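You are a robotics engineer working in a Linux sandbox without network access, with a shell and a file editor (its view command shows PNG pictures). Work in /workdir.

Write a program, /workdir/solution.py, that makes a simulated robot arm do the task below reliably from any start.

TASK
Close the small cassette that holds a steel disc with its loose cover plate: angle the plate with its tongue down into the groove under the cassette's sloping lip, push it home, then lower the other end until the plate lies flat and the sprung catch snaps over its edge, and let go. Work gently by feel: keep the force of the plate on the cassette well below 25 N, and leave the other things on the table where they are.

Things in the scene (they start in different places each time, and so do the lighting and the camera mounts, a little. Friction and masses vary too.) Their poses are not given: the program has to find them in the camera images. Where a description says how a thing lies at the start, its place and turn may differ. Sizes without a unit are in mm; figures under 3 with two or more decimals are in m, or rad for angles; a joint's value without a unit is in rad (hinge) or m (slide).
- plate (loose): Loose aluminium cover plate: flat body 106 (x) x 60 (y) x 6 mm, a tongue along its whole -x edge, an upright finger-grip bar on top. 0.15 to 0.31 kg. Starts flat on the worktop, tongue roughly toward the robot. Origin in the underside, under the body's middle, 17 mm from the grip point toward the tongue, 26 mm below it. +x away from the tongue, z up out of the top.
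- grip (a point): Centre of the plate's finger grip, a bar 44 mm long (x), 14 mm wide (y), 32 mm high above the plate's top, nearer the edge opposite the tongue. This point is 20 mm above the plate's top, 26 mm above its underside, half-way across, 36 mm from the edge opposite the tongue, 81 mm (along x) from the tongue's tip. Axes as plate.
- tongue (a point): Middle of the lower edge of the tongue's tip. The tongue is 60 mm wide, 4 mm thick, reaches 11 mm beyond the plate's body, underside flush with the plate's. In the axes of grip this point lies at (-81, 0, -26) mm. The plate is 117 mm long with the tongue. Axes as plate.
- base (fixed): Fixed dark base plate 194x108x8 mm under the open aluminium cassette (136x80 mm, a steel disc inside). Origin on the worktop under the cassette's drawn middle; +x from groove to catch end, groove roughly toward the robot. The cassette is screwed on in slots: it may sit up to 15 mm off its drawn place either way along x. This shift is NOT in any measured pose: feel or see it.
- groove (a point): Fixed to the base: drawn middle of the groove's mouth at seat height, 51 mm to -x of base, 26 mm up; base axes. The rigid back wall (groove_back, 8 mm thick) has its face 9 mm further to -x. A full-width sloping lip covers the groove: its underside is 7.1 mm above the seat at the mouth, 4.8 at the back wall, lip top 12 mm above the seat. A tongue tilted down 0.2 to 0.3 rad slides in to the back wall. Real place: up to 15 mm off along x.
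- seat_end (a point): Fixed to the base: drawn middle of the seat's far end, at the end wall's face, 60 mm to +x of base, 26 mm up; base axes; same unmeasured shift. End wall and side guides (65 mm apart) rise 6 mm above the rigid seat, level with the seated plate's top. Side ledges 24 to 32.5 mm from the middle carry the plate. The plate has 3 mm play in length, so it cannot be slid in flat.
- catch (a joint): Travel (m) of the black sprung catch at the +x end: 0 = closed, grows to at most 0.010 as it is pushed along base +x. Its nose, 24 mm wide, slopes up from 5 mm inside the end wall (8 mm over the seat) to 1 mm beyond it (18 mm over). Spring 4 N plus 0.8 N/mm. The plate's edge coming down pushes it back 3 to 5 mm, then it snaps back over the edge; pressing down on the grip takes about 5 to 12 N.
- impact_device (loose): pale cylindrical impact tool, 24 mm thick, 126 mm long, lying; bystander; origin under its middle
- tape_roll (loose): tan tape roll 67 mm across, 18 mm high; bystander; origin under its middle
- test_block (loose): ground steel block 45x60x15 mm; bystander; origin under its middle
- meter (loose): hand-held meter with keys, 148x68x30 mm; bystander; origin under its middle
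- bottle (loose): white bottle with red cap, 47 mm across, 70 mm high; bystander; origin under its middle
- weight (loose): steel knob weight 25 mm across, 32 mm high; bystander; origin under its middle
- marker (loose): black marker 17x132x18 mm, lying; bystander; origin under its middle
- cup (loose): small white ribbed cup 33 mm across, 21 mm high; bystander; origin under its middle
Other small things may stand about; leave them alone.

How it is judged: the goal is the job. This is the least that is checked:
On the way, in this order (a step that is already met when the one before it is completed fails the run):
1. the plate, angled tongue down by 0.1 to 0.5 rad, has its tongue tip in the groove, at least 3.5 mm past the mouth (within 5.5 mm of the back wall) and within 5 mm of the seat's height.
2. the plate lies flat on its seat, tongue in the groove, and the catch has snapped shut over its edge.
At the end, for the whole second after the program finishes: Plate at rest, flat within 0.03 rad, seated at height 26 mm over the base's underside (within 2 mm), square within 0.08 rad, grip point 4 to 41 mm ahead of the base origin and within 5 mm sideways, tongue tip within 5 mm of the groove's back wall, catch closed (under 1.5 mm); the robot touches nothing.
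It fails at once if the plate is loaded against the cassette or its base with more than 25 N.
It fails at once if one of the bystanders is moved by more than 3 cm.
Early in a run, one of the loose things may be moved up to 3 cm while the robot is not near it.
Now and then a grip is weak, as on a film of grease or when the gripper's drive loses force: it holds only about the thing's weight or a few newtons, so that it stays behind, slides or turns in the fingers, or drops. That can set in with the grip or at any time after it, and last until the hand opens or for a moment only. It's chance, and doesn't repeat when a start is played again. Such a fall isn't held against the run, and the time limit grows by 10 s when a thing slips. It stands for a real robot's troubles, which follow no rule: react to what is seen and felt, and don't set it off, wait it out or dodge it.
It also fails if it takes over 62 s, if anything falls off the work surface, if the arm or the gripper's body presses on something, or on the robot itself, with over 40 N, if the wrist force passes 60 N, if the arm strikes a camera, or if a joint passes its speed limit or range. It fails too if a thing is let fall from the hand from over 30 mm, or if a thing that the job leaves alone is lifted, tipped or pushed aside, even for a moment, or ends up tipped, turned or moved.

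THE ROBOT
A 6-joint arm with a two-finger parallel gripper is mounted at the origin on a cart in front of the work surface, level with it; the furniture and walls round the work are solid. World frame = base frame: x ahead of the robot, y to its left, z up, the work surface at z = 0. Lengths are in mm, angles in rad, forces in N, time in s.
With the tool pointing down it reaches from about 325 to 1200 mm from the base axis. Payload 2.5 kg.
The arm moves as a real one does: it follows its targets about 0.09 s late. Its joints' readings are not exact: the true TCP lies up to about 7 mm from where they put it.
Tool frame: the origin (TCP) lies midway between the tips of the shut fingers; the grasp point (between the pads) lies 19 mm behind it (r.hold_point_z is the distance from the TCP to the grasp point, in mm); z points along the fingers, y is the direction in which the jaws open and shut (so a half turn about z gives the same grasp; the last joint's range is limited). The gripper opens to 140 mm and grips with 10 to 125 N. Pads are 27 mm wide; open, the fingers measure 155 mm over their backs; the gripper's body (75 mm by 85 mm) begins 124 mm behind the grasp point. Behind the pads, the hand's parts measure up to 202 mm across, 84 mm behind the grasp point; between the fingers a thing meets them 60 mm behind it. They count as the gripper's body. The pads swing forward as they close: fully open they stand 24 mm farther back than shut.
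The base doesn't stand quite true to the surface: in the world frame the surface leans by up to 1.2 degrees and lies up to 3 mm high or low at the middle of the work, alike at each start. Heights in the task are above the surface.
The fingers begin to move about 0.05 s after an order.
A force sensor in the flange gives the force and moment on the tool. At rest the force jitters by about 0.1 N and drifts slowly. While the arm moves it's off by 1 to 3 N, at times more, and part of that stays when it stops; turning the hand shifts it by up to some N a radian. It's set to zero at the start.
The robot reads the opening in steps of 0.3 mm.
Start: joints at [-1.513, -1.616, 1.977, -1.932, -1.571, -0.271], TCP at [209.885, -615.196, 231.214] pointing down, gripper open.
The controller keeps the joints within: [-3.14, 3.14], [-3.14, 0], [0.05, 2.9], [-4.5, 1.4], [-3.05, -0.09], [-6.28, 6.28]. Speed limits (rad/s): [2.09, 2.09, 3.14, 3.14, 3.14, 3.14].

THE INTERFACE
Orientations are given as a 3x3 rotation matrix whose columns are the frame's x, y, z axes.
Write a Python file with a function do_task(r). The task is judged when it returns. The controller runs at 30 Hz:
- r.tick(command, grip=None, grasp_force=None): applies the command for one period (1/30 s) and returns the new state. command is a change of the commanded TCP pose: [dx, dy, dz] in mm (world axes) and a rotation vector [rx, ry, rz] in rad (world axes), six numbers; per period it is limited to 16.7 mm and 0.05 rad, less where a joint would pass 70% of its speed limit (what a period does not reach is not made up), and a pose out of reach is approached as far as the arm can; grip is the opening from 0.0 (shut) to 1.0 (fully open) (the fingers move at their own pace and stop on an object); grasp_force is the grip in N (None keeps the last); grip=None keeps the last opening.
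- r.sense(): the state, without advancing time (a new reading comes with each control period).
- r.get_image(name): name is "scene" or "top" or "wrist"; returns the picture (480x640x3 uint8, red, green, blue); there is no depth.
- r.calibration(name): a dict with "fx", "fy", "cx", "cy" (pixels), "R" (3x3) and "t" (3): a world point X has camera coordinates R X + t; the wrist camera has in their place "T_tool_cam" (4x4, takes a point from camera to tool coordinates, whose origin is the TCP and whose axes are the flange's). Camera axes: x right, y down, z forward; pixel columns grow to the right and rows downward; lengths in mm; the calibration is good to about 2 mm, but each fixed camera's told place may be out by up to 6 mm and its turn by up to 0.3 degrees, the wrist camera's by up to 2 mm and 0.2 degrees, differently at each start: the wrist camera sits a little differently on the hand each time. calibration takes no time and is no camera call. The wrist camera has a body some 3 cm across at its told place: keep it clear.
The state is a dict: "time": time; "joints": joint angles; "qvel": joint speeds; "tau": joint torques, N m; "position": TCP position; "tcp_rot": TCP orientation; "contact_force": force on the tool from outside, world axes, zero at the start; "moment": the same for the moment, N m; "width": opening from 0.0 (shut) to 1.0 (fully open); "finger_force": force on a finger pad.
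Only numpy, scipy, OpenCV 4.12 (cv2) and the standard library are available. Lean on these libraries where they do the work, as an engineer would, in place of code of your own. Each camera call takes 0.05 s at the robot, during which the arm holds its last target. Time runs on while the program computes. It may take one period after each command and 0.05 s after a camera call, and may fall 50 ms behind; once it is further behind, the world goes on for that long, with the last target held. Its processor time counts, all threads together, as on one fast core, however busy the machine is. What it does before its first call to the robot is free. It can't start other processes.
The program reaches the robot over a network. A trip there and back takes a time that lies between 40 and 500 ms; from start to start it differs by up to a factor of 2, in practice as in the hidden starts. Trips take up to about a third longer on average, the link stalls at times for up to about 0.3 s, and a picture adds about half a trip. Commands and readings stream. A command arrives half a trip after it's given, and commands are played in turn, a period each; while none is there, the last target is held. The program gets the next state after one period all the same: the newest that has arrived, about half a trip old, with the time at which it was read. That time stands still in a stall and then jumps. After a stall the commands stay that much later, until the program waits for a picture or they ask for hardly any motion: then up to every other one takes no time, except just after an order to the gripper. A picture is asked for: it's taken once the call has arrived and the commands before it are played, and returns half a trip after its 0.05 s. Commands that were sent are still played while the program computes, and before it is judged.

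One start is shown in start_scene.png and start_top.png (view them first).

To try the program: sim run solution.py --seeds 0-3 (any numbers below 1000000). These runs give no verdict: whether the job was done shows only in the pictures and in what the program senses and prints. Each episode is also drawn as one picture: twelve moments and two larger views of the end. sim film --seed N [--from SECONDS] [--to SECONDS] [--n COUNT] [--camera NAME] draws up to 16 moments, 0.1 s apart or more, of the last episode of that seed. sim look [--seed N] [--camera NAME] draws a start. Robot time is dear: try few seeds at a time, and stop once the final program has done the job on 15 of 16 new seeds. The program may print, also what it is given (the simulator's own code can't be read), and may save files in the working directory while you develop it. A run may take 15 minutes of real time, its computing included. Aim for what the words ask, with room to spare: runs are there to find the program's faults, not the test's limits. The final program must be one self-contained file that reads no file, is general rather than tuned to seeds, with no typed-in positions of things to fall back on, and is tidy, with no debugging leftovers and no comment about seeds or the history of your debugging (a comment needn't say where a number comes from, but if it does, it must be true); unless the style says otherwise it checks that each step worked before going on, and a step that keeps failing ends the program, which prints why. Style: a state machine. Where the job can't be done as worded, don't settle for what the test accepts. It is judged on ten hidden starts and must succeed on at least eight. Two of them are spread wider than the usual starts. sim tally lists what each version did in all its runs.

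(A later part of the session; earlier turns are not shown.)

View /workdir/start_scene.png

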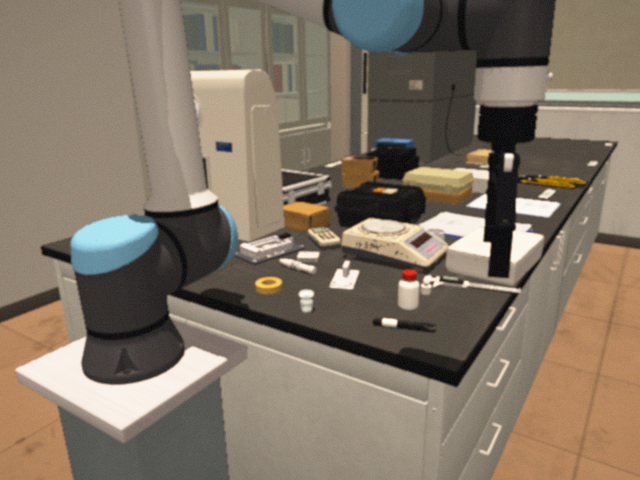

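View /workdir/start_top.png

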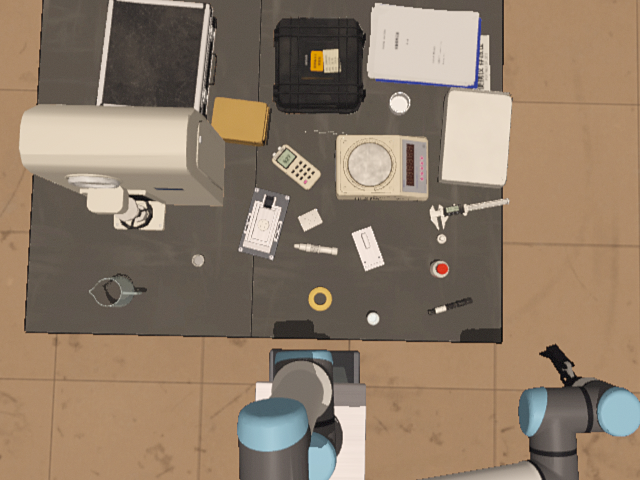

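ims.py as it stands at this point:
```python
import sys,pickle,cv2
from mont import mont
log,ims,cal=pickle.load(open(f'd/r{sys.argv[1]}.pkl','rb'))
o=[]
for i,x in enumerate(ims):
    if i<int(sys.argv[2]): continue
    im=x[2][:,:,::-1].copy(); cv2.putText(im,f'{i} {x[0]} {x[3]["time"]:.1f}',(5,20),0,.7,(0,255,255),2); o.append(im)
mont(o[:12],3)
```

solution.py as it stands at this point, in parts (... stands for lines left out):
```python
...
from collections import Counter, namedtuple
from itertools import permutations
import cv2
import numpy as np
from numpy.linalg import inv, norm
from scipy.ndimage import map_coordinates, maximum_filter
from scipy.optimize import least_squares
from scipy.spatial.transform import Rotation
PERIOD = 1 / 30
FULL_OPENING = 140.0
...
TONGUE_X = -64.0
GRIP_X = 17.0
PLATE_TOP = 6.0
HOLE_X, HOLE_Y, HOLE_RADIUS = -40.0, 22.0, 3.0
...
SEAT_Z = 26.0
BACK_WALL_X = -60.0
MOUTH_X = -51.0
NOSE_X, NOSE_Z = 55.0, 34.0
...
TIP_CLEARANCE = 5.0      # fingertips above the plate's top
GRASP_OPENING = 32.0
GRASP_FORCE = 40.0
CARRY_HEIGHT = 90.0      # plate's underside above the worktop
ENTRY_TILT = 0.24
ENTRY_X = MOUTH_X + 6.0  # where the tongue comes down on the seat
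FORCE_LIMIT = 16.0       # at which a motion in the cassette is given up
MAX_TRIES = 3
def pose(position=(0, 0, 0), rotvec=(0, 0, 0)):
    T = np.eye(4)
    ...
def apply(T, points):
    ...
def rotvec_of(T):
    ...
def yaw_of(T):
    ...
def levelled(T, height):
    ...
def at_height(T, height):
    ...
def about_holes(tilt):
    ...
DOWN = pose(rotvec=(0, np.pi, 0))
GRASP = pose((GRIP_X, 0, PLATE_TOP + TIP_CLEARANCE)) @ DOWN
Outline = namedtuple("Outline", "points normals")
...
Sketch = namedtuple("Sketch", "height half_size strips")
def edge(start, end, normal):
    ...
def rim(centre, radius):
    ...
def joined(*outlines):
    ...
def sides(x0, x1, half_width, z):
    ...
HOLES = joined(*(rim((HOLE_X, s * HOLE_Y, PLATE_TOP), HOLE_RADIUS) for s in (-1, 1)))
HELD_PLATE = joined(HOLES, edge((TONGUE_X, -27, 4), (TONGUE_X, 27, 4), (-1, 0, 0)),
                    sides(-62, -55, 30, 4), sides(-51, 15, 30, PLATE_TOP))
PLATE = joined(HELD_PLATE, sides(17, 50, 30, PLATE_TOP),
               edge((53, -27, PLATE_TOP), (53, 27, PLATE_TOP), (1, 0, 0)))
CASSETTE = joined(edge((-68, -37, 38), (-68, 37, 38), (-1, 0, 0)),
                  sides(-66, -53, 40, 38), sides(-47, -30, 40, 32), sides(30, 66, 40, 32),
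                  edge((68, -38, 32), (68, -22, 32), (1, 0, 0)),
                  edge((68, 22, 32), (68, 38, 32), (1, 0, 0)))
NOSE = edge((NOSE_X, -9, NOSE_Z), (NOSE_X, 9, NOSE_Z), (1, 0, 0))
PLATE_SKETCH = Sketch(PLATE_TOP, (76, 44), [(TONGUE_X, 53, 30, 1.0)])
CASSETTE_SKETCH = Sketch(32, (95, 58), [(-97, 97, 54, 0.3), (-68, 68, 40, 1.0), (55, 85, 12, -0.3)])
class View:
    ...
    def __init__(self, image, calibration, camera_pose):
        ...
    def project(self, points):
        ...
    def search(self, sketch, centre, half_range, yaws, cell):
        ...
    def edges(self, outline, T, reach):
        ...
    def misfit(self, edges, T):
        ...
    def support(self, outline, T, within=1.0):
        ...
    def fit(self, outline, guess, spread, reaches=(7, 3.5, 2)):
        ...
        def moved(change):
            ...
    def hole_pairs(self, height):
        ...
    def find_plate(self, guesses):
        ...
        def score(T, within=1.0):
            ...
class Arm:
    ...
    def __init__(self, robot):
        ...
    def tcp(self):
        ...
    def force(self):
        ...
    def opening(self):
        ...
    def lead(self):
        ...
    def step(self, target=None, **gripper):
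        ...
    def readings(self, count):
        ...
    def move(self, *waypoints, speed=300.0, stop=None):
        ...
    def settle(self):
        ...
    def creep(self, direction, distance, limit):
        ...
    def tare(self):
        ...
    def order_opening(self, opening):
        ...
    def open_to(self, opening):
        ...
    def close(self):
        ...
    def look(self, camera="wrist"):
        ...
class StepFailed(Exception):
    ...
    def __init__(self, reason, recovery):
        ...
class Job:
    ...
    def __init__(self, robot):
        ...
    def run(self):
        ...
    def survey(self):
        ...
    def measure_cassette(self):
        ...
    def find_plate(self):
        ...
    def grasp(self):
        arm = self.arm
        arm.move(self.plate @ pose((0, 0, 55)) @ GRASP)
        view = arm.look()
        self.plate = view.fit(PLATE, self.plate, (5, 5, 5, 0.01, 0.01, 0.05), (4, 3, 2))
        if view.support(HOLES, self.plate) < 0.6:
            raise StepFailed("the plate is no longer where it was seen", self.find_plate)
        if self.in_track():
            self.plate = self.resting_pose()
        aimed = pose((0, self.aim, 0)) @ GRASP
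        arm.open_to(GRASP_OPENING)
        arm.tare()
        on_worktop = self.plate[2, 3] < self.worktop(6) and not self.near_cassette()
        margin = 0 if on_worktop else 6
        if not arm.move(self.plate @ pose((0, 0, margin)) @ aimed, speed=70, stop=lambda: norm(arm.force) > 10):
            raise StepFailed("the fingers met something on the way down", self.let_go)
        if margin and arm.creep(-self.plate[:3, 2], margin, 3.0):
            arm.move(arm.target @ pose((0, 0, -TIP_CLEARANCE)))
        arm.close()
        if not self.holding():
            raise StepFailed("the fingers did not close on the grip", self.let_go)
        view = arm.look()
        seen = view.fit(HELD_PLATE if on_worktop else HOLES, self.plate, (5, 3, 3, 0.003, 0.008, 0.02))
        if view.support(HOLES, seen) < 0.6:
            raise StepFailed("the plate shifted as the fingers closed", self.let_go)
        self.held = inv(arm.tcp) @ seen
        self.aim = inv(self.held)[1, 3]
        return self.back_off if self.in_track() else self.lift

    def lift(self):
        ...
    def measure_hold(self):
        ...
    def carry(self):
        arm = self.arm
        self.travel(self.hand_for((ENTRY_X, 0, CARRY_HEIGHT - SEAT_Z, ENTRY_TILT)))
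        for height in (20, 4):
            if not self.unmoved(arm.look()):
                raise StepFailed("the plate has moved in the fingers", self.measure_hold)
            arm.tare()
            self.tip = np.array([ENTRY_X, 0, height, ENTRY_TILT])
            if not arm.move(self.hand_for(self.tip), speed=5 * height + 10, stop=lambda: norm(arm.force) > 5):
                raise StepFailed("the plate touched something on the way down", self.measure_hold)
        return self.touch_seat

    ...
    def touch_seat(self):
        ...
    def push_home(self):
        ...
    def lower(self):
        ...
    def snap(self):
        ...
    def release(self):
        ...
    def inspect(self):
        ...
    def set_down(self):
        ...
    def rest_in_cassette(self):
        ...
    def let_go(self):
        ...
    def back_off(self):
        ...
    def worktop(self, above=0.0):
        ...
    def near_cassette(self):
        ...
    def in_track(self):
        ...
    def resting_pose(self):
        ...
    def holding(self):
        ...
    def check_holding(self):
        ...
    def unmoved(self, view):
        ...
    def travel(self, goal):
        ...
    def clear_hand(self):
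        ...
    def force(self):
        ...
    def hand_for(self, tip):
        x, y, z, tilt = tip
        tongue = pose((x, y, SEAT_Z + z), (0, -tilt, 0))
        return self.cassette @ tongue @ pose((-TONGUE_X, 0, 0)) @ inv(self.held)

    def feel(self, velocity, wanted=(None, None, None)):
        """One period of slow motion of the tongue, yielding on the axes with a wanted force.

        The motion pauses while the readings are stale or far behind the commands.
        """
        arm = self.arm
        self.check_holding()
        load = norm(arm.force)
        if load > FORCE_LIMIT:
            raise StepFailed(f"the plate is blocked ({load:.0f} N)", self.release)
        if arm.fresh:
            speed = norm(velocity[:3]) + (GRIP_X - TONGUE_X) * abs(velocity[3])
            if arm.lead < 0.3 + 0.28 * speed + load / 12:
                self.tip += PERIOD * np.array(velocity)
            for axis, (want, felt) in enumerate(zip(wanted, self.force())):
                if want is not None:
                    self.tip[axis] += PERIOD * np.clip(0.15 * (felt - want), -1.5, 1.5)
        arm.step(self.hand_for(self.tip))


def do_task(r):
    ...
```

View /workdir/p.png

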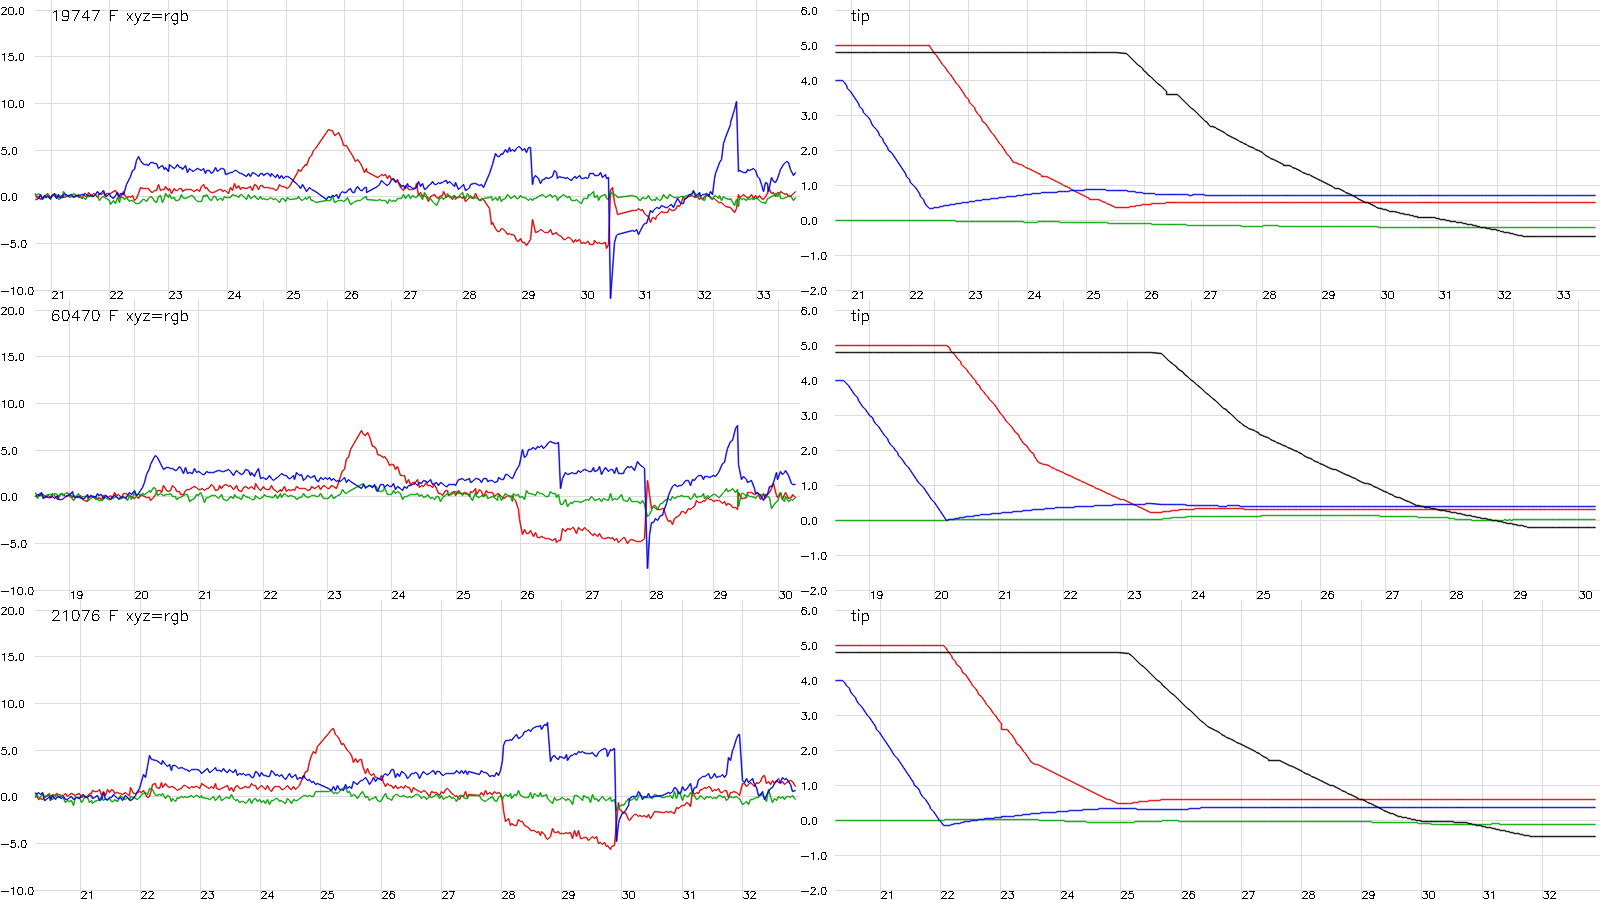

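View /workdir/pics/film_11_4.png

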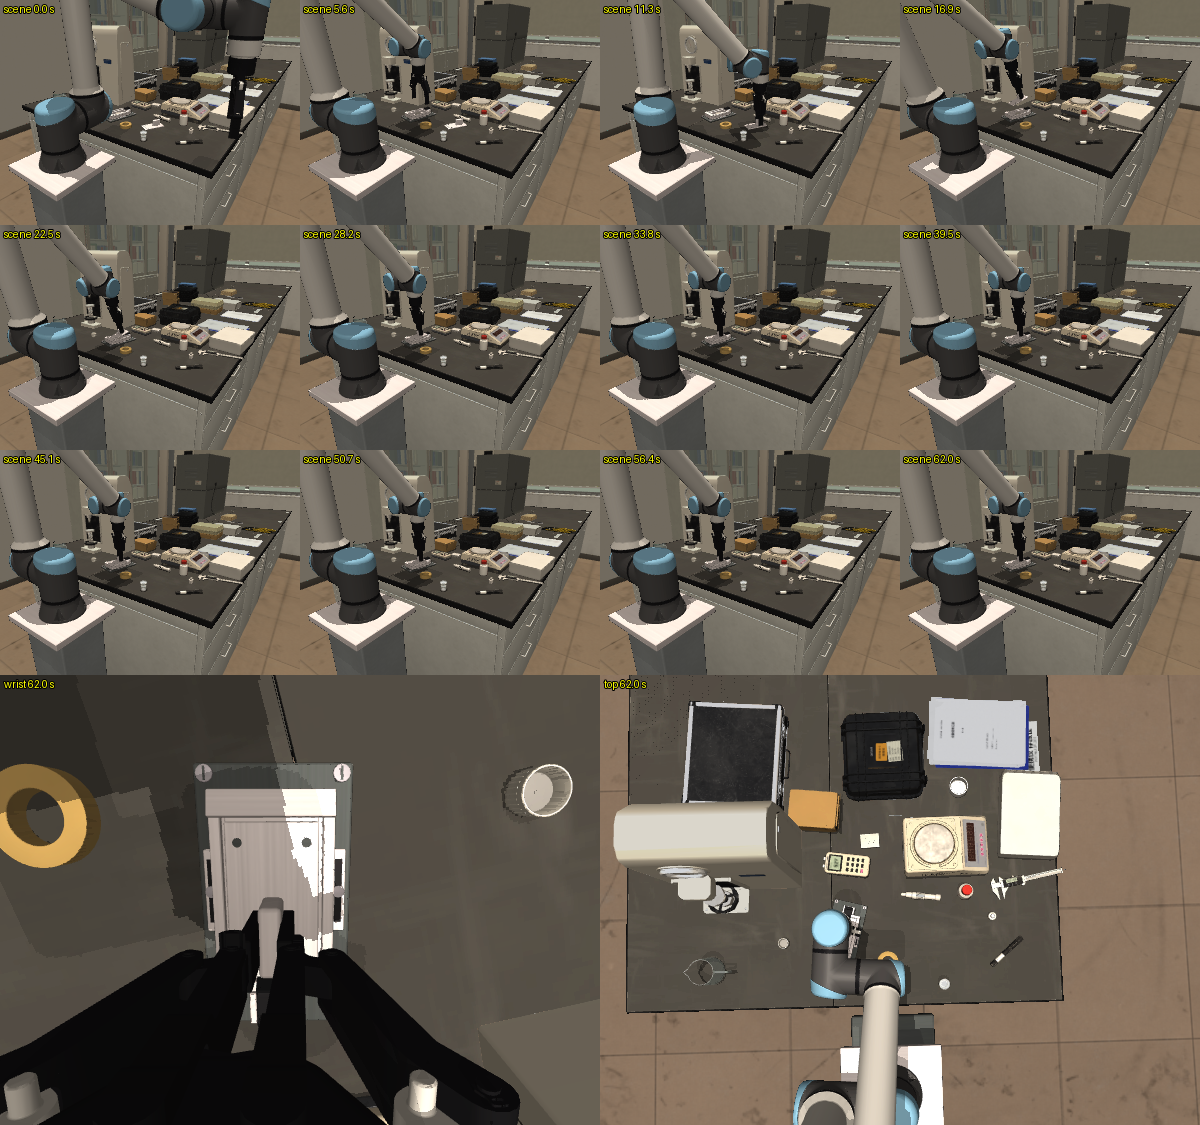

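```bash
cd /workdir; python3 - <<'E'
s=open('solution.py').read()
s=s.replace('''        The motion pauses while the readings are stale or far behind the commands.''','''        The motion pauses while the readings are stale, and slows while they lag far behind.''')
s=s.replace('''            if arm.lead < 0.3 + 0.28 * speed + load / 12:
                self.tip += PERIOD * np.array(velocity)
''','''            pace = 1.0 if arm.lead < 0.5 + 0.28 * speed + load / 12 else 0.4
            self.tip += pace * PERIOD * np.array(velocity)
''')
s=s.replace('''        for height in (20, 4):
            if not self.unmoved(arm.look()):
                raise StepFailed("the plate has moved in the fingers", self.measure_hold)
            arm.tare()
''','''        arm.tare()
        for height in (20, 4):
            if not self.unmoved(arm.look()):
                raise StepFailed("the plate has moved in the fingers", self.measure_hold)
''')
s=s.replace("speed=5 * height + 10, stop=lambda: norm(arm.force) > 5","speed=5 * height + 20, stop=lambda: norm(arm.force) > 6")
open('solution.py','w').write(s)
E
cat > inj.sh <<'E'
#!/bin/bash
# inj.sh seeds state tick opening duration(-1: until the hand opens)
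cat solution.py > dev.py
cat >> dev.py <<P
def INJECT(s,k):
    m=s.mem
    if 'on' not in m and s.name=='$2' and s.n>=$3: m['on']=0; print('INJECT',s.sense()['time'])
    if 'on' in m and 'off' not in m:
        m['on']+=1
        if k.get('grip',0)>0: m['off']=1; return k
        if m['on']==1: return dict(grip=$4/140)
        if m['on']==$5+1: m['off']=1; return dict(grip=0.)
    return k
P
cat harness.py >> dev.py; sim run dev.py --seeds $1
E
chmod +x inj.sh; ./inj.sh 4 carry 48 20 8; ./inj.sh 6 carry 95 20 8; ./inj.sh 7 push_home 50 15 8; ./inj.sh 8 carry 40 14.2 2
```

```text
seed 4: ran (43.43 s, 0.53 s of it while the program computed)
  peaks (forces smoothed over 0.04 s; joint_speed as a share of its limit): {'wrist_N': 13.16, 'joint_speed': 0.46}
  printed:
    tag 3726
    [0.4] survey 
    [5.9] measure_cassette [507.666 139.088   2.343] n[-0.012  0.004] yaw -0.245
    [8.3] find_plate [ 527.821 -135.298    3.067] n[-0.004  0.004] yaw -0.533
    [11.8] grasp [ 527.516 -135.557    3.541] n[-0.002  0.003] yaw -0.533
    [13.6] lift [-0.199  0.363  0.065] [0.    0.005 0.004]
    INJECT 15.175
    [15.6] carry 
    carry: the plate fell out of the fingers
    [16.7] let_go 
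    [18.2] find_plate [501.877  42.794   2.814] n[-0.001 -0.007] yaw -0.235
    [21.7] grasp [501.679  42.823   2.422] n[-0.006 -0.008] yaw -0.235
    [22.6] lift [-0.28   0.182 -0.399] [ 0.     0.013 -0.   ]
    [28.6] carry 
    [30.5] touch_seat [-45.      0.      0.083   0.24 ] Fmax 2.0
    [33.5] push_home [-58.45    0.078   0.618   0.24 ] Fmax 5.4
    [36.4] lower [-58.064   0.096   0.582   0.069] Fmax 7.3
    [40.0] snap [-58.064   0.17    0.582  -0.024] Fmax 8.5
    [41.2] release 
    [42.0] inspect 
    The cassette is closed.
seed 4 drawn, picture: /workdir/pics/film_12_4.png
1 run
seed 6: stopped at 72.00 s: out of time (72.0 s, 0.95 s of it while the program computed)
  peaks (forces smoothed over 0.04 s; joint_speed as a share of its limit): {'wrist_N': 11.95, 'joint_speed': 0.48}
  printed:
    tag 58536
    [0.4] survey 
    [6.3] measure_cassette [466.099 239.442   5.019] n[-0.015  0.006] yaw -0.070
    [9.9] find_plate [ 569.302 -283.467    7.149] n[-0.006  0.002] yaw -0.174
    [13.5] grasp [ 569.237 -283.757    7.363] n[-0.003  0.004] yaw -0.173
    [14.4] lift [-0.207  0.892 -0.35 ] [0.    0.009 0.004]
    INJECT 17.5583
    [18.6] carry 
    carry: the plate has moved in the fingers
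    [18.6] measure_hold 
    measure_hold: the plate fell out of the fingers
    [19.6] let_go 
    [21.2] find_plate [476.685 241.519  61.784] n[-0.549 -0.002] yaw 0.011
    [25.7] grasp [477.529 242.154  60.266] n[-0.55  0.  ] yaw 0.033
    [27.2] lift [-0.591  1.148  0.664] [-0.  0. -0.]
    lift: the plate did not come up with the hand
    [28.2] let_go 
    [29.8] find_plate [478.675 235.074  43.99 ] n[-0.112  0.014] yaw -0.166
    [33.8] grasp [480.152 233.904  39.408] n[-0.21   0.029] yaw -0.160
    [34.6] lift [0.272 1.153 6.33 ] [-0.     0.001  0.002]
    lift: the plate is caught on something
    [35.5] let_go 
    [36.8] find_plate [480.174 234.938  41.482] n[-0.207 -0.006] yaw -0.181
    [40.9] grasp [481.756 234.298  38.547] n[-0.196  0.048] yaw -0.178
    [41.8] lift [-0.36   1.3    7.261] [-0.     0.001  0.004]
    [45.4] measure_hold 
    [48.5] set_down 
    [49.6] let_go 
    [50.9] find_plate [ 568.863 -283.39     7.318] n[-0.007  0.027] yaw -0.172
    [54.4] grasp [ 568.92  -283.628    7.098] n[-0.004  0.018] yaw -0.170
    [55.3] lift [-0.217  1.245 -0.383] [0.    0.017 0.002]
    [61.3] carry 
    [63.1] touch_seat [-45.     0.     0.5    0.24] Fmax 1.9
    [66.6] push_home [-59.533   0.013   1.046   0.24 ] Fmax 5.9
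    [69.8] lower [-59.067   0.009   1.005   0.061] Fmax 6.8
    Exception ignored in: <_io.TextIOWrapper mode='rw' encoding='UTF-8'>
    Traceback (most recent call last):
    BrokenPipeError: [Errno 32] Broken pipe
seed 6 drawn, picture: /workdir/pics/film_13_6.png
1 run
seed 7: ran (53.83 s, 1.05 s of it while the program computed)
  peaks (forces smoothed over 0.04 s; joint_speed as a share of its limit): {'wrist_N': 15.82, 'joint_speed': 0.51}
  printed:
    tag 46635
    [0.4] survey 
    [4.4] measure_cassette [ 476.537 -227.54     7.418] n[-0.007  0.014] yaw -0.159
    [8.0] find_plate [529.628 282.389   3.058] n[ 0.004 -0.009] yaw 0.288
    [11.7] grasp [529.746 282.269   3.014] n[ 0.011 -0.008] yaw 0.288
    [12.7] lift [-0.177 -0.201 -0.005] [0.    0.003 0.001]
    [20.5] carry 
    [22.5] touch_seat [-45.     0.     0.25   0.24] Fmax 2.1
    INJECT 24.0917
    [24.9] push_home [-57.117  -0.105   0.693   0.24 ] Fmax 5.4
    push_home: the plate has moved in the fingers
    [25.1] rest_in_cassette 
    [26.2] let_go 
    [27.4] find_plate [ 482.021 -228.276   49.472] n[-0.235  0.051] yaw -0.156
    find_plate: the plate is not in sight, or not right side up
    [31.0] survey 
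    [38.2] find_plate [508. 540.   0.] n[0. 0.] yaw 1.500
    find_plate: the plate is not in sight, or not right side up
    [45.3] survey 
    [52.5] find_plate [504. 532.   0.] n[0. 0.] yaw 1.500
    find_plate: the plate is not in sight, or not right side up
    Giving up: find_plate failed 3 times.
seed 7 drawn, picture: /workdir/pics/film_14_7.png
1 run
seed 8: ran (59.88 s, 0.64 s of it while the program computed)
  peaks (forces smoothed over 0.04 s; joint_speed as a share of its limit): {'wrist_N': 18.11, 'joint_speed': 0.4}
  printed:
    tag 42589
    [0.5] survey 
    [6.6] measure_cassette [525.854 223.06    3.603] n[-0.008 -0.006] yaw 0.175
    [10.0] find_plate [ 557.433 -233.654    6.294] n[-0.004  0.002] yaw -0.235
    [13.9] grasp [ 557.409 -233.834    6.153] n[-0.001 -0.002] yaw -0.234
    [15.0] lift [-0.064 -0.196 -0.468] [ 0.     0.012 -0.001]
    INJECT 16.3167
    [22.8] carry 
    carry: the plate touched something on the way down
    [26.1] measure_hold 
    [29.4] set_down 
    [30.5] let_go 
    [31.9] find_plate [ 557.858 -233.745    6.358] n[-0.008 -0.022] yaw -0.233
    [35.6] grasp [ 557.961 -233.921    6.266] n[-0.004 -0.018] yaw -0.233
    [36.6] lift [-0.067 -0.441 -0.423] [0.    0.008 0.   ]
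    [44.8] carry 
    [46.6] touch_seat [-45.      0.      0.417   0.24 ] Fmax 2.1
    [50.0] push_home [-59.017   0.028   0.94    0.24 ] Fmax 5.2
    [52.8] lower [-58.606   0.061   0.887   0.067] Fmax 7.1
    [56.1] snap [-58.606   0.019   0.887  -0.023] Fmax 8.8
    [57.5] release 
    [58.5] inspect 
    The cassette is closed.
seed 8 drawn, picture: /workdir/pics/film_15_8.png
1 run
```

```bash
cd /workdir; ls d/r*; python3 ims.py 46635 9; cp m.png m1.png; python3 ims.py 58536 7; cat > t3.py <<'E'
import pickle,numpy as np
np.set_printoptions(precision=2,suppress=True,linewidth=200)
log,ims,cal=pickle.load(open('d/r42589.pkl','rb'))
for l in log:
    s=l[1]
    if 16.2<s['time']<16.9 or 18.5<s['time']<23: print(round(s['time'],2),s['position'],s['contact_force']-l[3],round(s['width']*140,1),round(s['finger_force']))
E
python3 t3.py | awk 'NR%2'
```

View /workdir/m1.png

View /workdir/m.png

```text
d/r19747.pkl
d/r21076.pkl
d/r3726.pkl
d/r42589.pkl
d/r46635.pkl
d/r60470.pkl
d/r6994.pkl
16.21 [ 572.28 -197.68  106.59] [-0.04 -1.24 -1.49] 12.4 39
16.27 [ 571.85 -186.85  107.05] [ 0.05 -0.56 -1.85] 12.4 39
16.32 [ 571.45 -176.74  107.47] [-0.2  -1.28 -2.17] 12.4 39
16.4 [ 570.73 -158.36  108.24] [-0.21 -1.6  -2.23] 12.4 39
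16.46 [ 570.18 -144.47  108.82] [-0.55  0.63 -2.91] 12.4 39
16.53 [ 569.43 -125.53  109.62] [-0.81 -0.46 -0.6 ] 14.0 0
16.61 [ 568.6  -105.53  110.41] [-0.73 -0.78 -1.86] 11.9 43
16.66 [568.07 -91.72 111.  ] [-1.12 -0.65 -2.89] 11.9 43
16.72 [567.42 -75.21 111.7 ] [-0.92 -0.12 -2.02] 11.9 43
16.8 [566.45 -51.02 112.7 ] [-0.84 -0.28 -1.1 ] 11.9 43
16.87 [565.66 -31.31 113.52] [-0.68 -0.92 -2.88] 11.9 43
18.57 [555.03 227.95 124.23] [-1.65 -1.35 -2.86] 11.9 43
18.62 [555.03 227.95 124.23] [-1.23 -1.19 -2.69] 11.9 43
18.69 [555.03 227.95 124.23] [-1.35 -1.3  -2.84] 11.9 43
18.77 [555.03 227.95 124.23] [-1.62 -1.43 -2.6 ] 11.9 43
18.83 [555.03 227.95 124.23] [-1.58 -1.27 -3.23] 11.9 43
18.9 [555.03 227.95 124.23] [-1.57 -1.19 -2.64] 11.9 43
18.97 [555.03 227.95 124.23] [-1.32 -1.2  -2.69] 11.9 43
19.04 [555.03 227.95 124.23] [-1.61 -1.52 -2.68] 11.9 43
19.1 [555.03 227.95 124.23] [-1.73 -1.1  -2.75] 11.9 43
19.38 [555.03 227.94 124.23] [ 0.46  0.1  -0.05] 11.9 43
19.46 [555.03 227.94 124.23] [-0.04  0.01 -0.09] 11.9 43
19.52 [555.05 227.95 124.17] [0.18 0.6  0.41] 11.9 43
19.57 [555.19 227.98 123.31] [0.12 0.42 0.93] 11.9 43
19.66 [555.35 228.02 118.92] [-0.57  0.5   1.87] 11.9 43
19.72 [555.38 228.05 113.86] [-0.38  0.67  1.97] 11.9 43
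19.77 [555.37 228.07 107.69] [-0.34 -0.01  0.93] 11.9 43
19.85 [555.33 228.1   99.12] [-0.04  0.9   0.88] 11.9 43
19.93 [555.26 228.13  90.99] [-0.06  0.5   0.37] 11.9 43
19.98 [555.21 228.14  86.43] [ 0.    0.3  -0.16] 11.9 43
20.04 [555.12 228.14  82.15] [-0.33  0.8  -0.49] 11.9 43
20.12 [555.1  228.15  80.3 ] [-0.36  0.5   0.36] 11.9 43
20.18 [555.23 228.18  80.12] [0.09 0.07 0.62] 11.9 43
20.25 [555.33 228.19  80.17] [-0.05  0.24  0.49] 11.9 43
20.32 [555.36 228.19  80.22] [-0.4   0.41  0.49] 11.9 43
20.38 [555.37 228.19  80.24] [-0.48  0.33  0.77] 11.9 43
20.45 [555.37 228.2   80.24] [-0.51  0.16  0.56] 11.9 43
20.52 [555.37 228.19  80.25] [-0.14 -0.2   0.46] 11.9 43
20.52 [555.37 228.19  80.24] [-0.32  0.08  0.63] 11.9 43
20.52 [555.37 228.19  80.24] [-0.32  0.08  0.63] 11.9 43
20.52 [555.37 228.19  80.24] [-0.32  0.08  0.63] 11.9 43
20.78 [555.37 228.19  80.24] [-0.04  0.26  0.33] 11.9 43
20.84 [555.37 228.2   80.25] [-0.46  0.26  0.55] 11.9 43
20.92 [555.37 228.19  80.25] [-0.37  0.23  0.57] 11.9 43
20.98 [555.37 228.2   80.25] [-0.28 -0.18  0.29] 11.9 43
21.05 [555.37 228.19  80.25] [-0.17  0.51  0.56] 11.9 43
21.32 [555.37 228.19  80.25] [-0.47  0.15  0.44] 11.9 43
21.38 [555.37 228.19  80.24] [-0.41  0.28  0.52] 11.9 43
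21.43 [555.38 228.2   80.21] [-0.08  0.15  0.94] 11.9 43
21.5 [555.44 228.21  79.78] [-0.5   0.24  0.49] 11.9 43
21.57 [555.47 228.22  78.68] [-0.49  0.04  0.91] 11.9 43
21.64 [555.49 228.23  76.56] [-0.51  0.52  0.45] 11.9 43
21.71 [555.48 228.24  74.13] [-1.07  0.32  0.64] 11.9 43
21.78 [555.74 228.28  71.43] [ 0.93  0.86 11.2 ] 11.9 44
21.85 [556.5  228.37  69.64] [ 1.48  0.84 11.9 ] 11.9 44
21.9 [556.64 228.36  68.13] [ 1.2   0.96 11.6 ] 11.9 44
21.98 [556.55 228.35  66.71] [ 1.37  0.79 10.84] 11.9 44
22.02 [556.56 228.35  66.53] [ 1.73  0.36 11.47] 11.9 44
22.11 [556.59 228.36  66.48] [ 1.2   0.64 10.89] 11.9 44
22.18 [556.59 228.36  66.49] [ 1.04  0.66 11.11] 11.9 44
22.23 [556.59 228.36  66.49] [ 1.16  0.58 11.  ] 11.9 44
22.3 [556.59 228.36  66.5 ] [ 0.9   0.44 11.08] 11.9 44
22.38 [556.59 228.36  66.5 ] [ 1.37  0.3  10.87] 11.9 44
22.44 [556.58 228.36  66.49] [ 1.56  0.47 10.59] 11.9 44
22.5 [556.58 228.36  66.49] [ 1.35  0.52 10.93] 11.9 44
22.57 [556.59 228.36  66.49] [ 0.88  0.24 11.17] 11.9 44
22.63 [556.59 228.36  66.5 ] [ 1.28  0.72 11.01] 11.9 44
22.7 [556.59 228.36  66.5 ] [ 1.07  0.43 10.72] 11.9 44
22.78 [556.59 228.36  66.5 ] [ 0.89  0.34 10.73] 11.9 44
22.84 [556.58 228.36  66.49] [ 1.06  0.3  10.89] 11.9 44
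22.88 [556.59 228.36  66.49] [ 0.94  0.64 10.92] 11.9 44
22.97 [556.42 228.33  66.88] [0.72 0.57 6.64] 11.9 44
Traceback (most recent call last):
  File "/workdir/ims.py", line 3, in <module>
    log,ims,cal=pickle.load(open(f'd/r{sys.argv[1]}.pkl','rb'))
                            ~~~~^^^^^^^^^^^^^^^^^^^^^^^^^^^^^^
FileNotFoundError: [Errno 2] No such file or directory: 'd/r58536.pkl'
```

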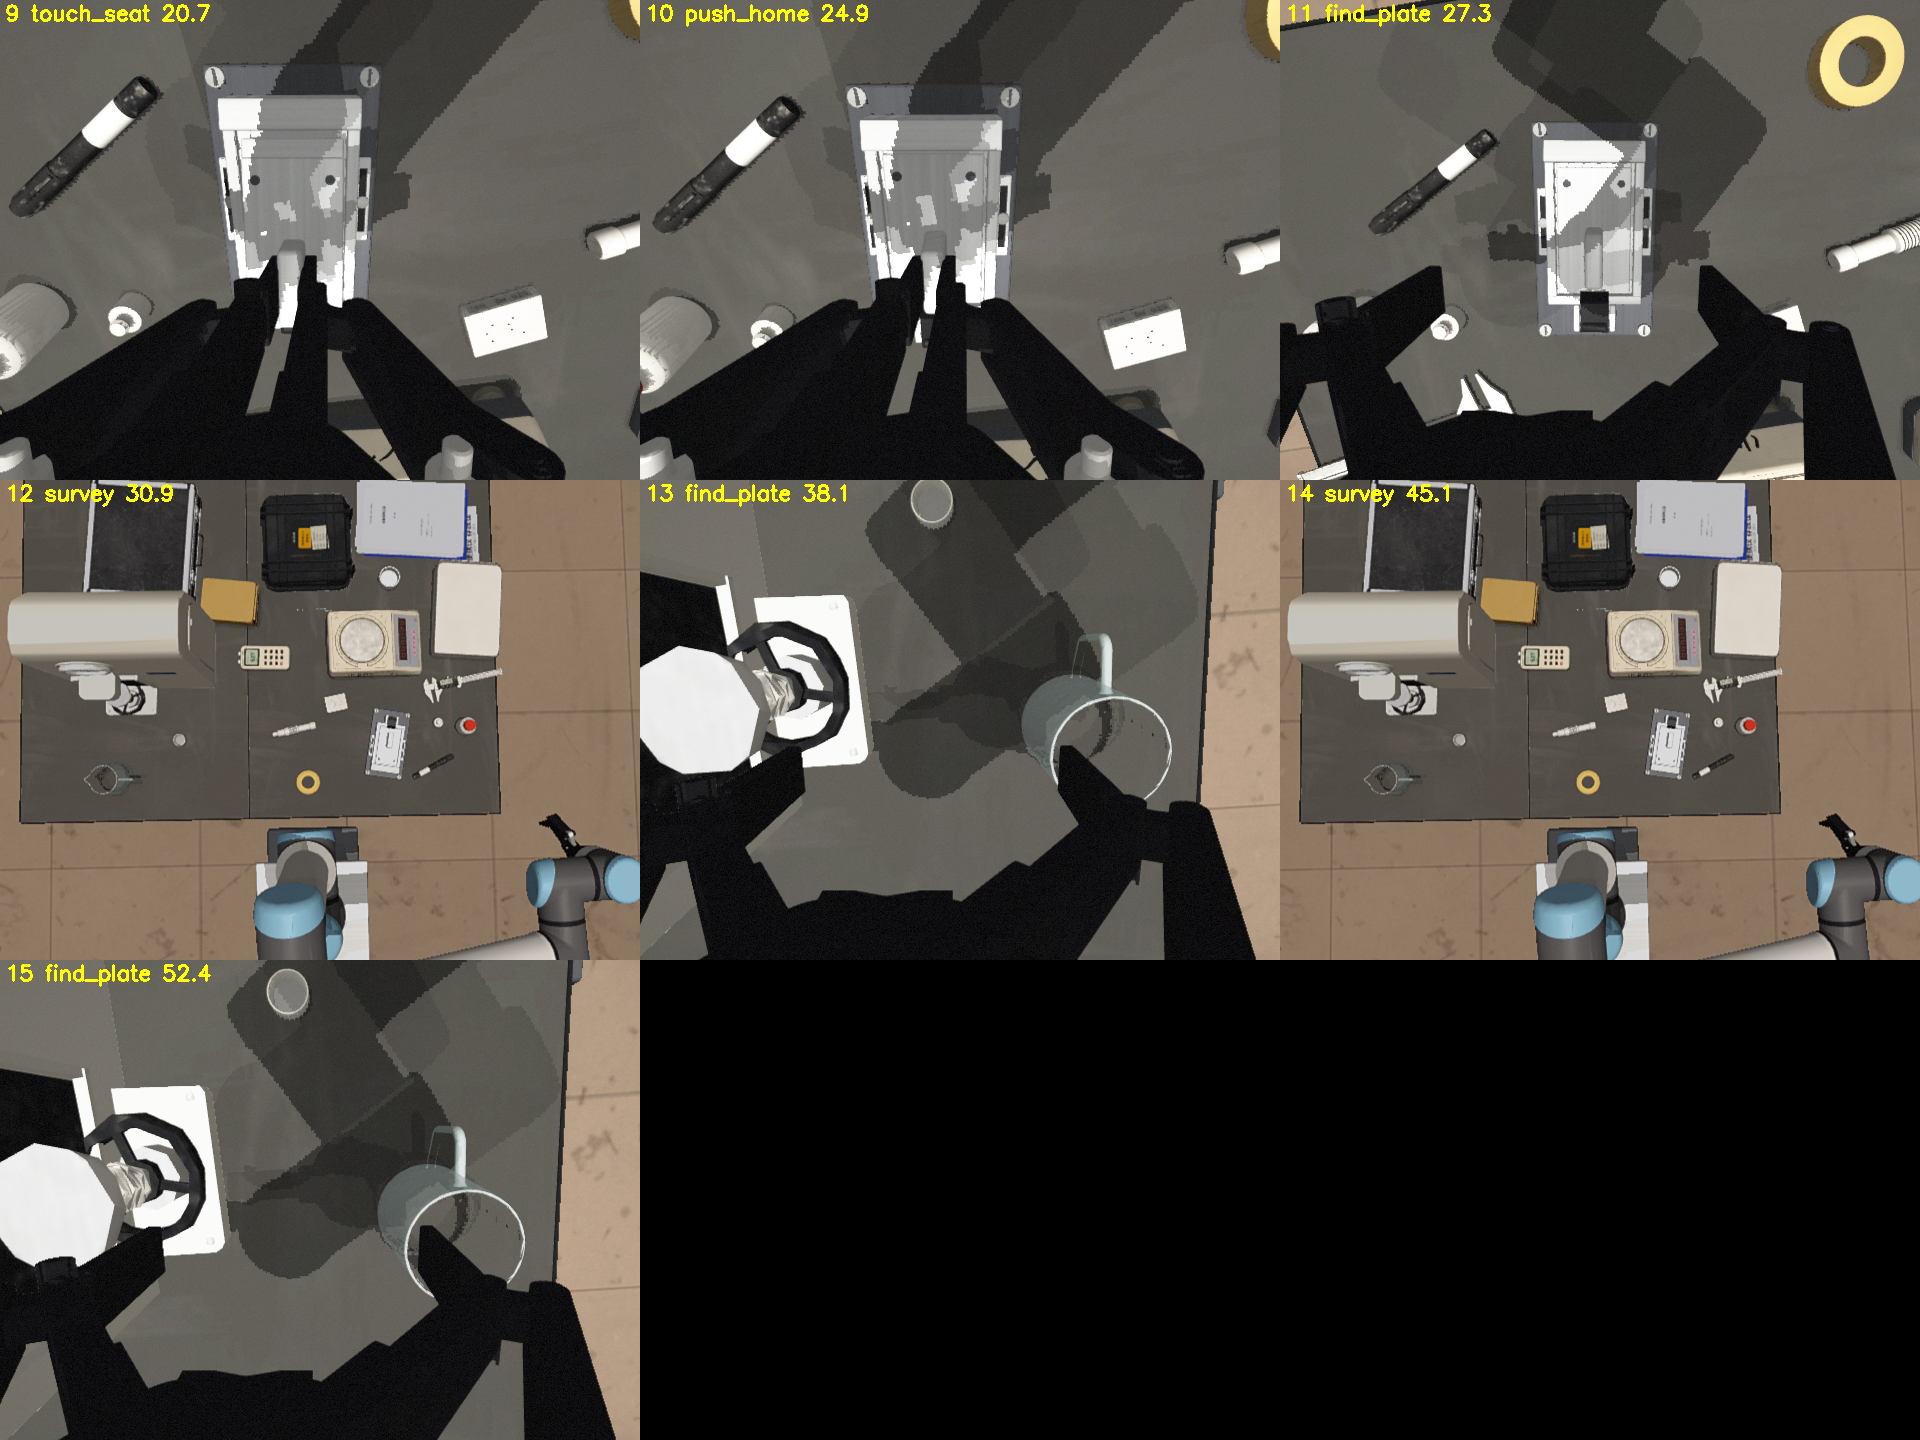

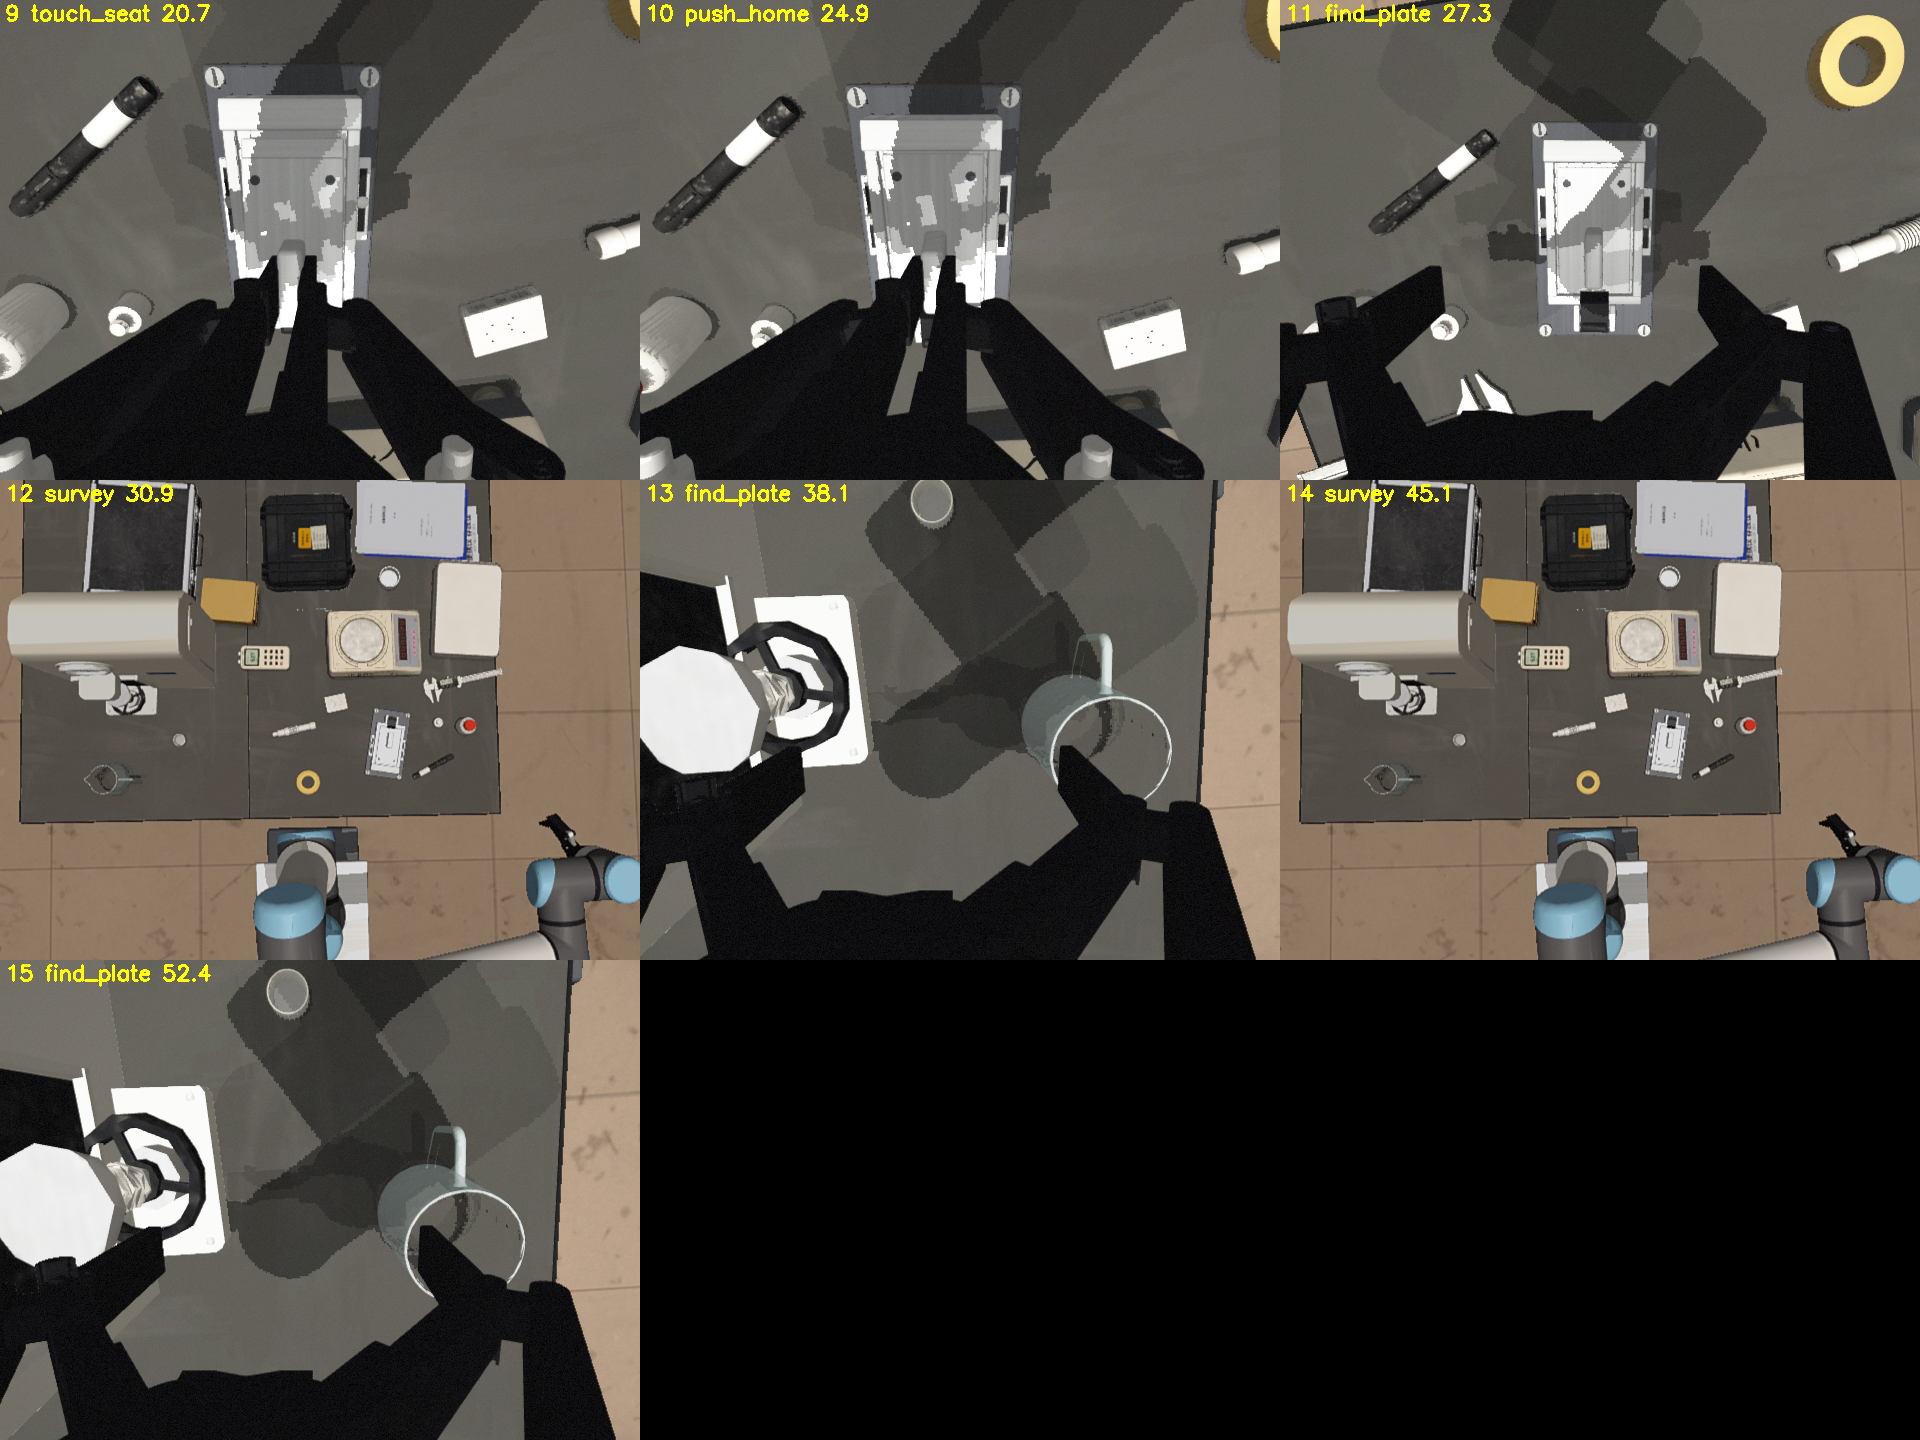

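```bash
cd /workdir; cat > t4.py <<'E'
import pickle,glob
from solution import *
np.set_printoptions(precision=2,suppress=True,linewidth=200)
def tcp(s):
    T=np.eye(4);T[:3,:3]=s['tcp_rot'];T[:3,3]=s['position'];return T
for f in sorted(glob.glob('d/r*.pkl')):
    log,ims,cal=pickle.load(open(f,'rb')); print(f)
    for i,(st,cam,im,s,C,P,H) in enumerate(ims):
        if cam!='wrist': continue
        v=View(im,cal['wrist'],tcp(s)@cal['wrist']['T_tool_cam'])
        if st in('lift','carry','touch_seat','push_home'):
            E=tcp(s)@H; X=v.fit(HOLES,E,(5,3,10,.001,.001,.02),(4,2.5,1.5))
            p,q,n=v.edges(HOLES,X,1.5)
            print('  ',i,st,apply(inv(E)@X,(-40,0,6))-(-40,0,6),v.support(HOLES,X).round(2),v.misfit((p,q,n),X).mean().round(2))
        if st=='inspect':
            c=v.fit(CASSETTE,C,(3,3,3,.005,.005,.02),(4,3,2)); seated=c@pose((5.5,0,26))
            X=v.fit(HOLES, seated, (3, 3, 0.5, 0.001, 0.001, 0.02), (5, 3, 2))
            print('   inspect',(inv(seated)@X)[:3,3],v.support(HOLES,X),v.misfit(v.edges(NOSE,c,6),c).round(1))
        if st=='find_plate' and (i>4):
            for T in v.hole_pairs(C[2,3]+22):
                X=v.fit(HOLES,T,(3,3,10,.001,.001,.03),(3,2))
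                if v.support(HOLES,X)>.6: print('   pair',i,(inv(C)@X)[:3,3],round(yaw_of(inv(C)@X),2),v.support(HOLES,T,2).round(2),v.support(HOLES,X).round(2),v.support(PLATE,X).round(2))
E
python3 t4.py
```

```text
d/r19747.pkl
   6 lift [-0.1  -0.02  2.39] 1.0 -0.14
   7 carry [-0.12 -0.23  1.81] 1.0 -0.07
   8 carry [-0.16 -0.16  2.47] 1.0 -0.08
   9 touch_seat [-0.14 -0.13  2.16] 1.0 -0.2
   10 push_home [-0.01 -0.23  2.07] 0.96 -0.02
   inspect [0.26 0.2  0.2 ] 0.9583333333333334 [-0.7 -1.  -1.  -0.6 -0.5 -0.9 -1.  -1.  -0.9 -0.4]
d/r21076.pkl
   6 lift [-0.11  0.16  2.94] 1.0 -0.2
   7 carry [-0.27  0.13  3.33] 1.0 -0.14
   8 carry [-0.24  0.18  2.9 ] 1.0 -0.19
   9 touch_seat [-0.2   0.12  2.4 ] 1.0 -0.05
   10 push_home [-0.15  0.19  2.58] 1.0 -0.22
   inspect [0.37 0.11 2.64] 1.0 [-0.7 -1.4 -1.4 -1.4 -1.4 -1.4 -1.4 -1.4 -1.4 -1.2]
d/r3726.pkl
   6 lift [ 0.13 -0.14  0.53] 0.96 -0.36
   pair 7 [-62.35 -95.3    3.41] -3.14 1.0 1.0 0.34
   pair 7 [ 17.65 -94.81   2.39] 0.01 1.0 1.0 0.96
   10 lift [-0.01  0.24  2.81] 1.0 -0.07
   11 carry [-0.12  0.16  2.61] 1.0 -0.14
   12 carry [-0.12  0.11  2.31] 1.0 -0.15
   13 touch_seat [-0.12  0.11  2.4 ] 1.0 -0.14
   14 push_home [-0.07  0.06  2.08] 1.0 -0.17
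   inspect [0.2  0.74 0.2 ] 1.0 [-1.  -0.9 -0.9 -1.  -0.9 -0.9 -0.9 -0.9 -0.9 -0.9]
d/r42589.pkl
   6 lift [-0.03  0.11  1.33] 1.0 -0.22
   7 carry [-0.08  0.19 -9.93] 1.0 -0.17
   8 carry [-0.09  0.29 -8.92] 1.0 -0.13
   pair 10 [ -48.12 -455.31    7.01] -0.41 1.0 1.0 1.0
   pair 10 [-121.58 -423.63    7.52] 2.73 1.0 1.0 0.38
   13 lift [-0.    0.16  1.47] 1.0 -0.17
   14 carry [-0.09  0.    1.94] 1.0 -0.13
   15 carry [-0.14  0.06  2.24] 1.0 -0.11
   16 touch_seat [-0.13  0.08  2.21] 1.0 -0.09
   17 push_home [0.   0.08 1.74] 1.0 -0.07
   inspect [-0.01  0.9   0.31] 1.0 [-0.6 -1.  -1.  -1.  -1.  -0.5 -0.7 -1.  -1.  -1. ]
d/r46635.pkl
   6 lift [0.   0.1  1.96] 1.0 -0.13
   7 carry [-0.18  0.14  2.85] 1.0 -0.14
   8 carry [-0.19  0.18  3.23] 1.0 -0.1
   9 touch_seat [-0.12  0.13  2.5 ] 0.96 -0.15
   10 push_home [-2.12  0.44 -2.2 ] 1.0 -0.19
   pair 11 [ 5.01  0.02 27.29] -0.0 1.0 1.0 0.33
   pair 11 [-74.99   0.14  28.01] 3.14 1.0 1.0 0.17
d/r60470.pkl
   6 lift [-0.01 -0.2  -0.01] 0.83 -0.43
   7 carry [-0.06  0.11  1.55] 1.0 -0.19
   8 carry [-0.06  0.1   1.62] 1.0 -0.2
   9 touch_seat [-0.07  0.11  1.64] 1.0 -0.2
   10 push_home [-0.01  0.12  1.58] 1.0 -0.21
   inspect [-0.81  0.44  0.34] 1.0 [-0.7 -0.8 -0.8 -0.8 -0.8 -0.8 -0.8 -0.8 -0.8 -0.8]
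d/r6994.pkl
   5 lift [-0.25 -0.93  1.94] 1.0 -0.19
   6 carry [-0.09  0.14  1.78] 1.0 -0.12
```

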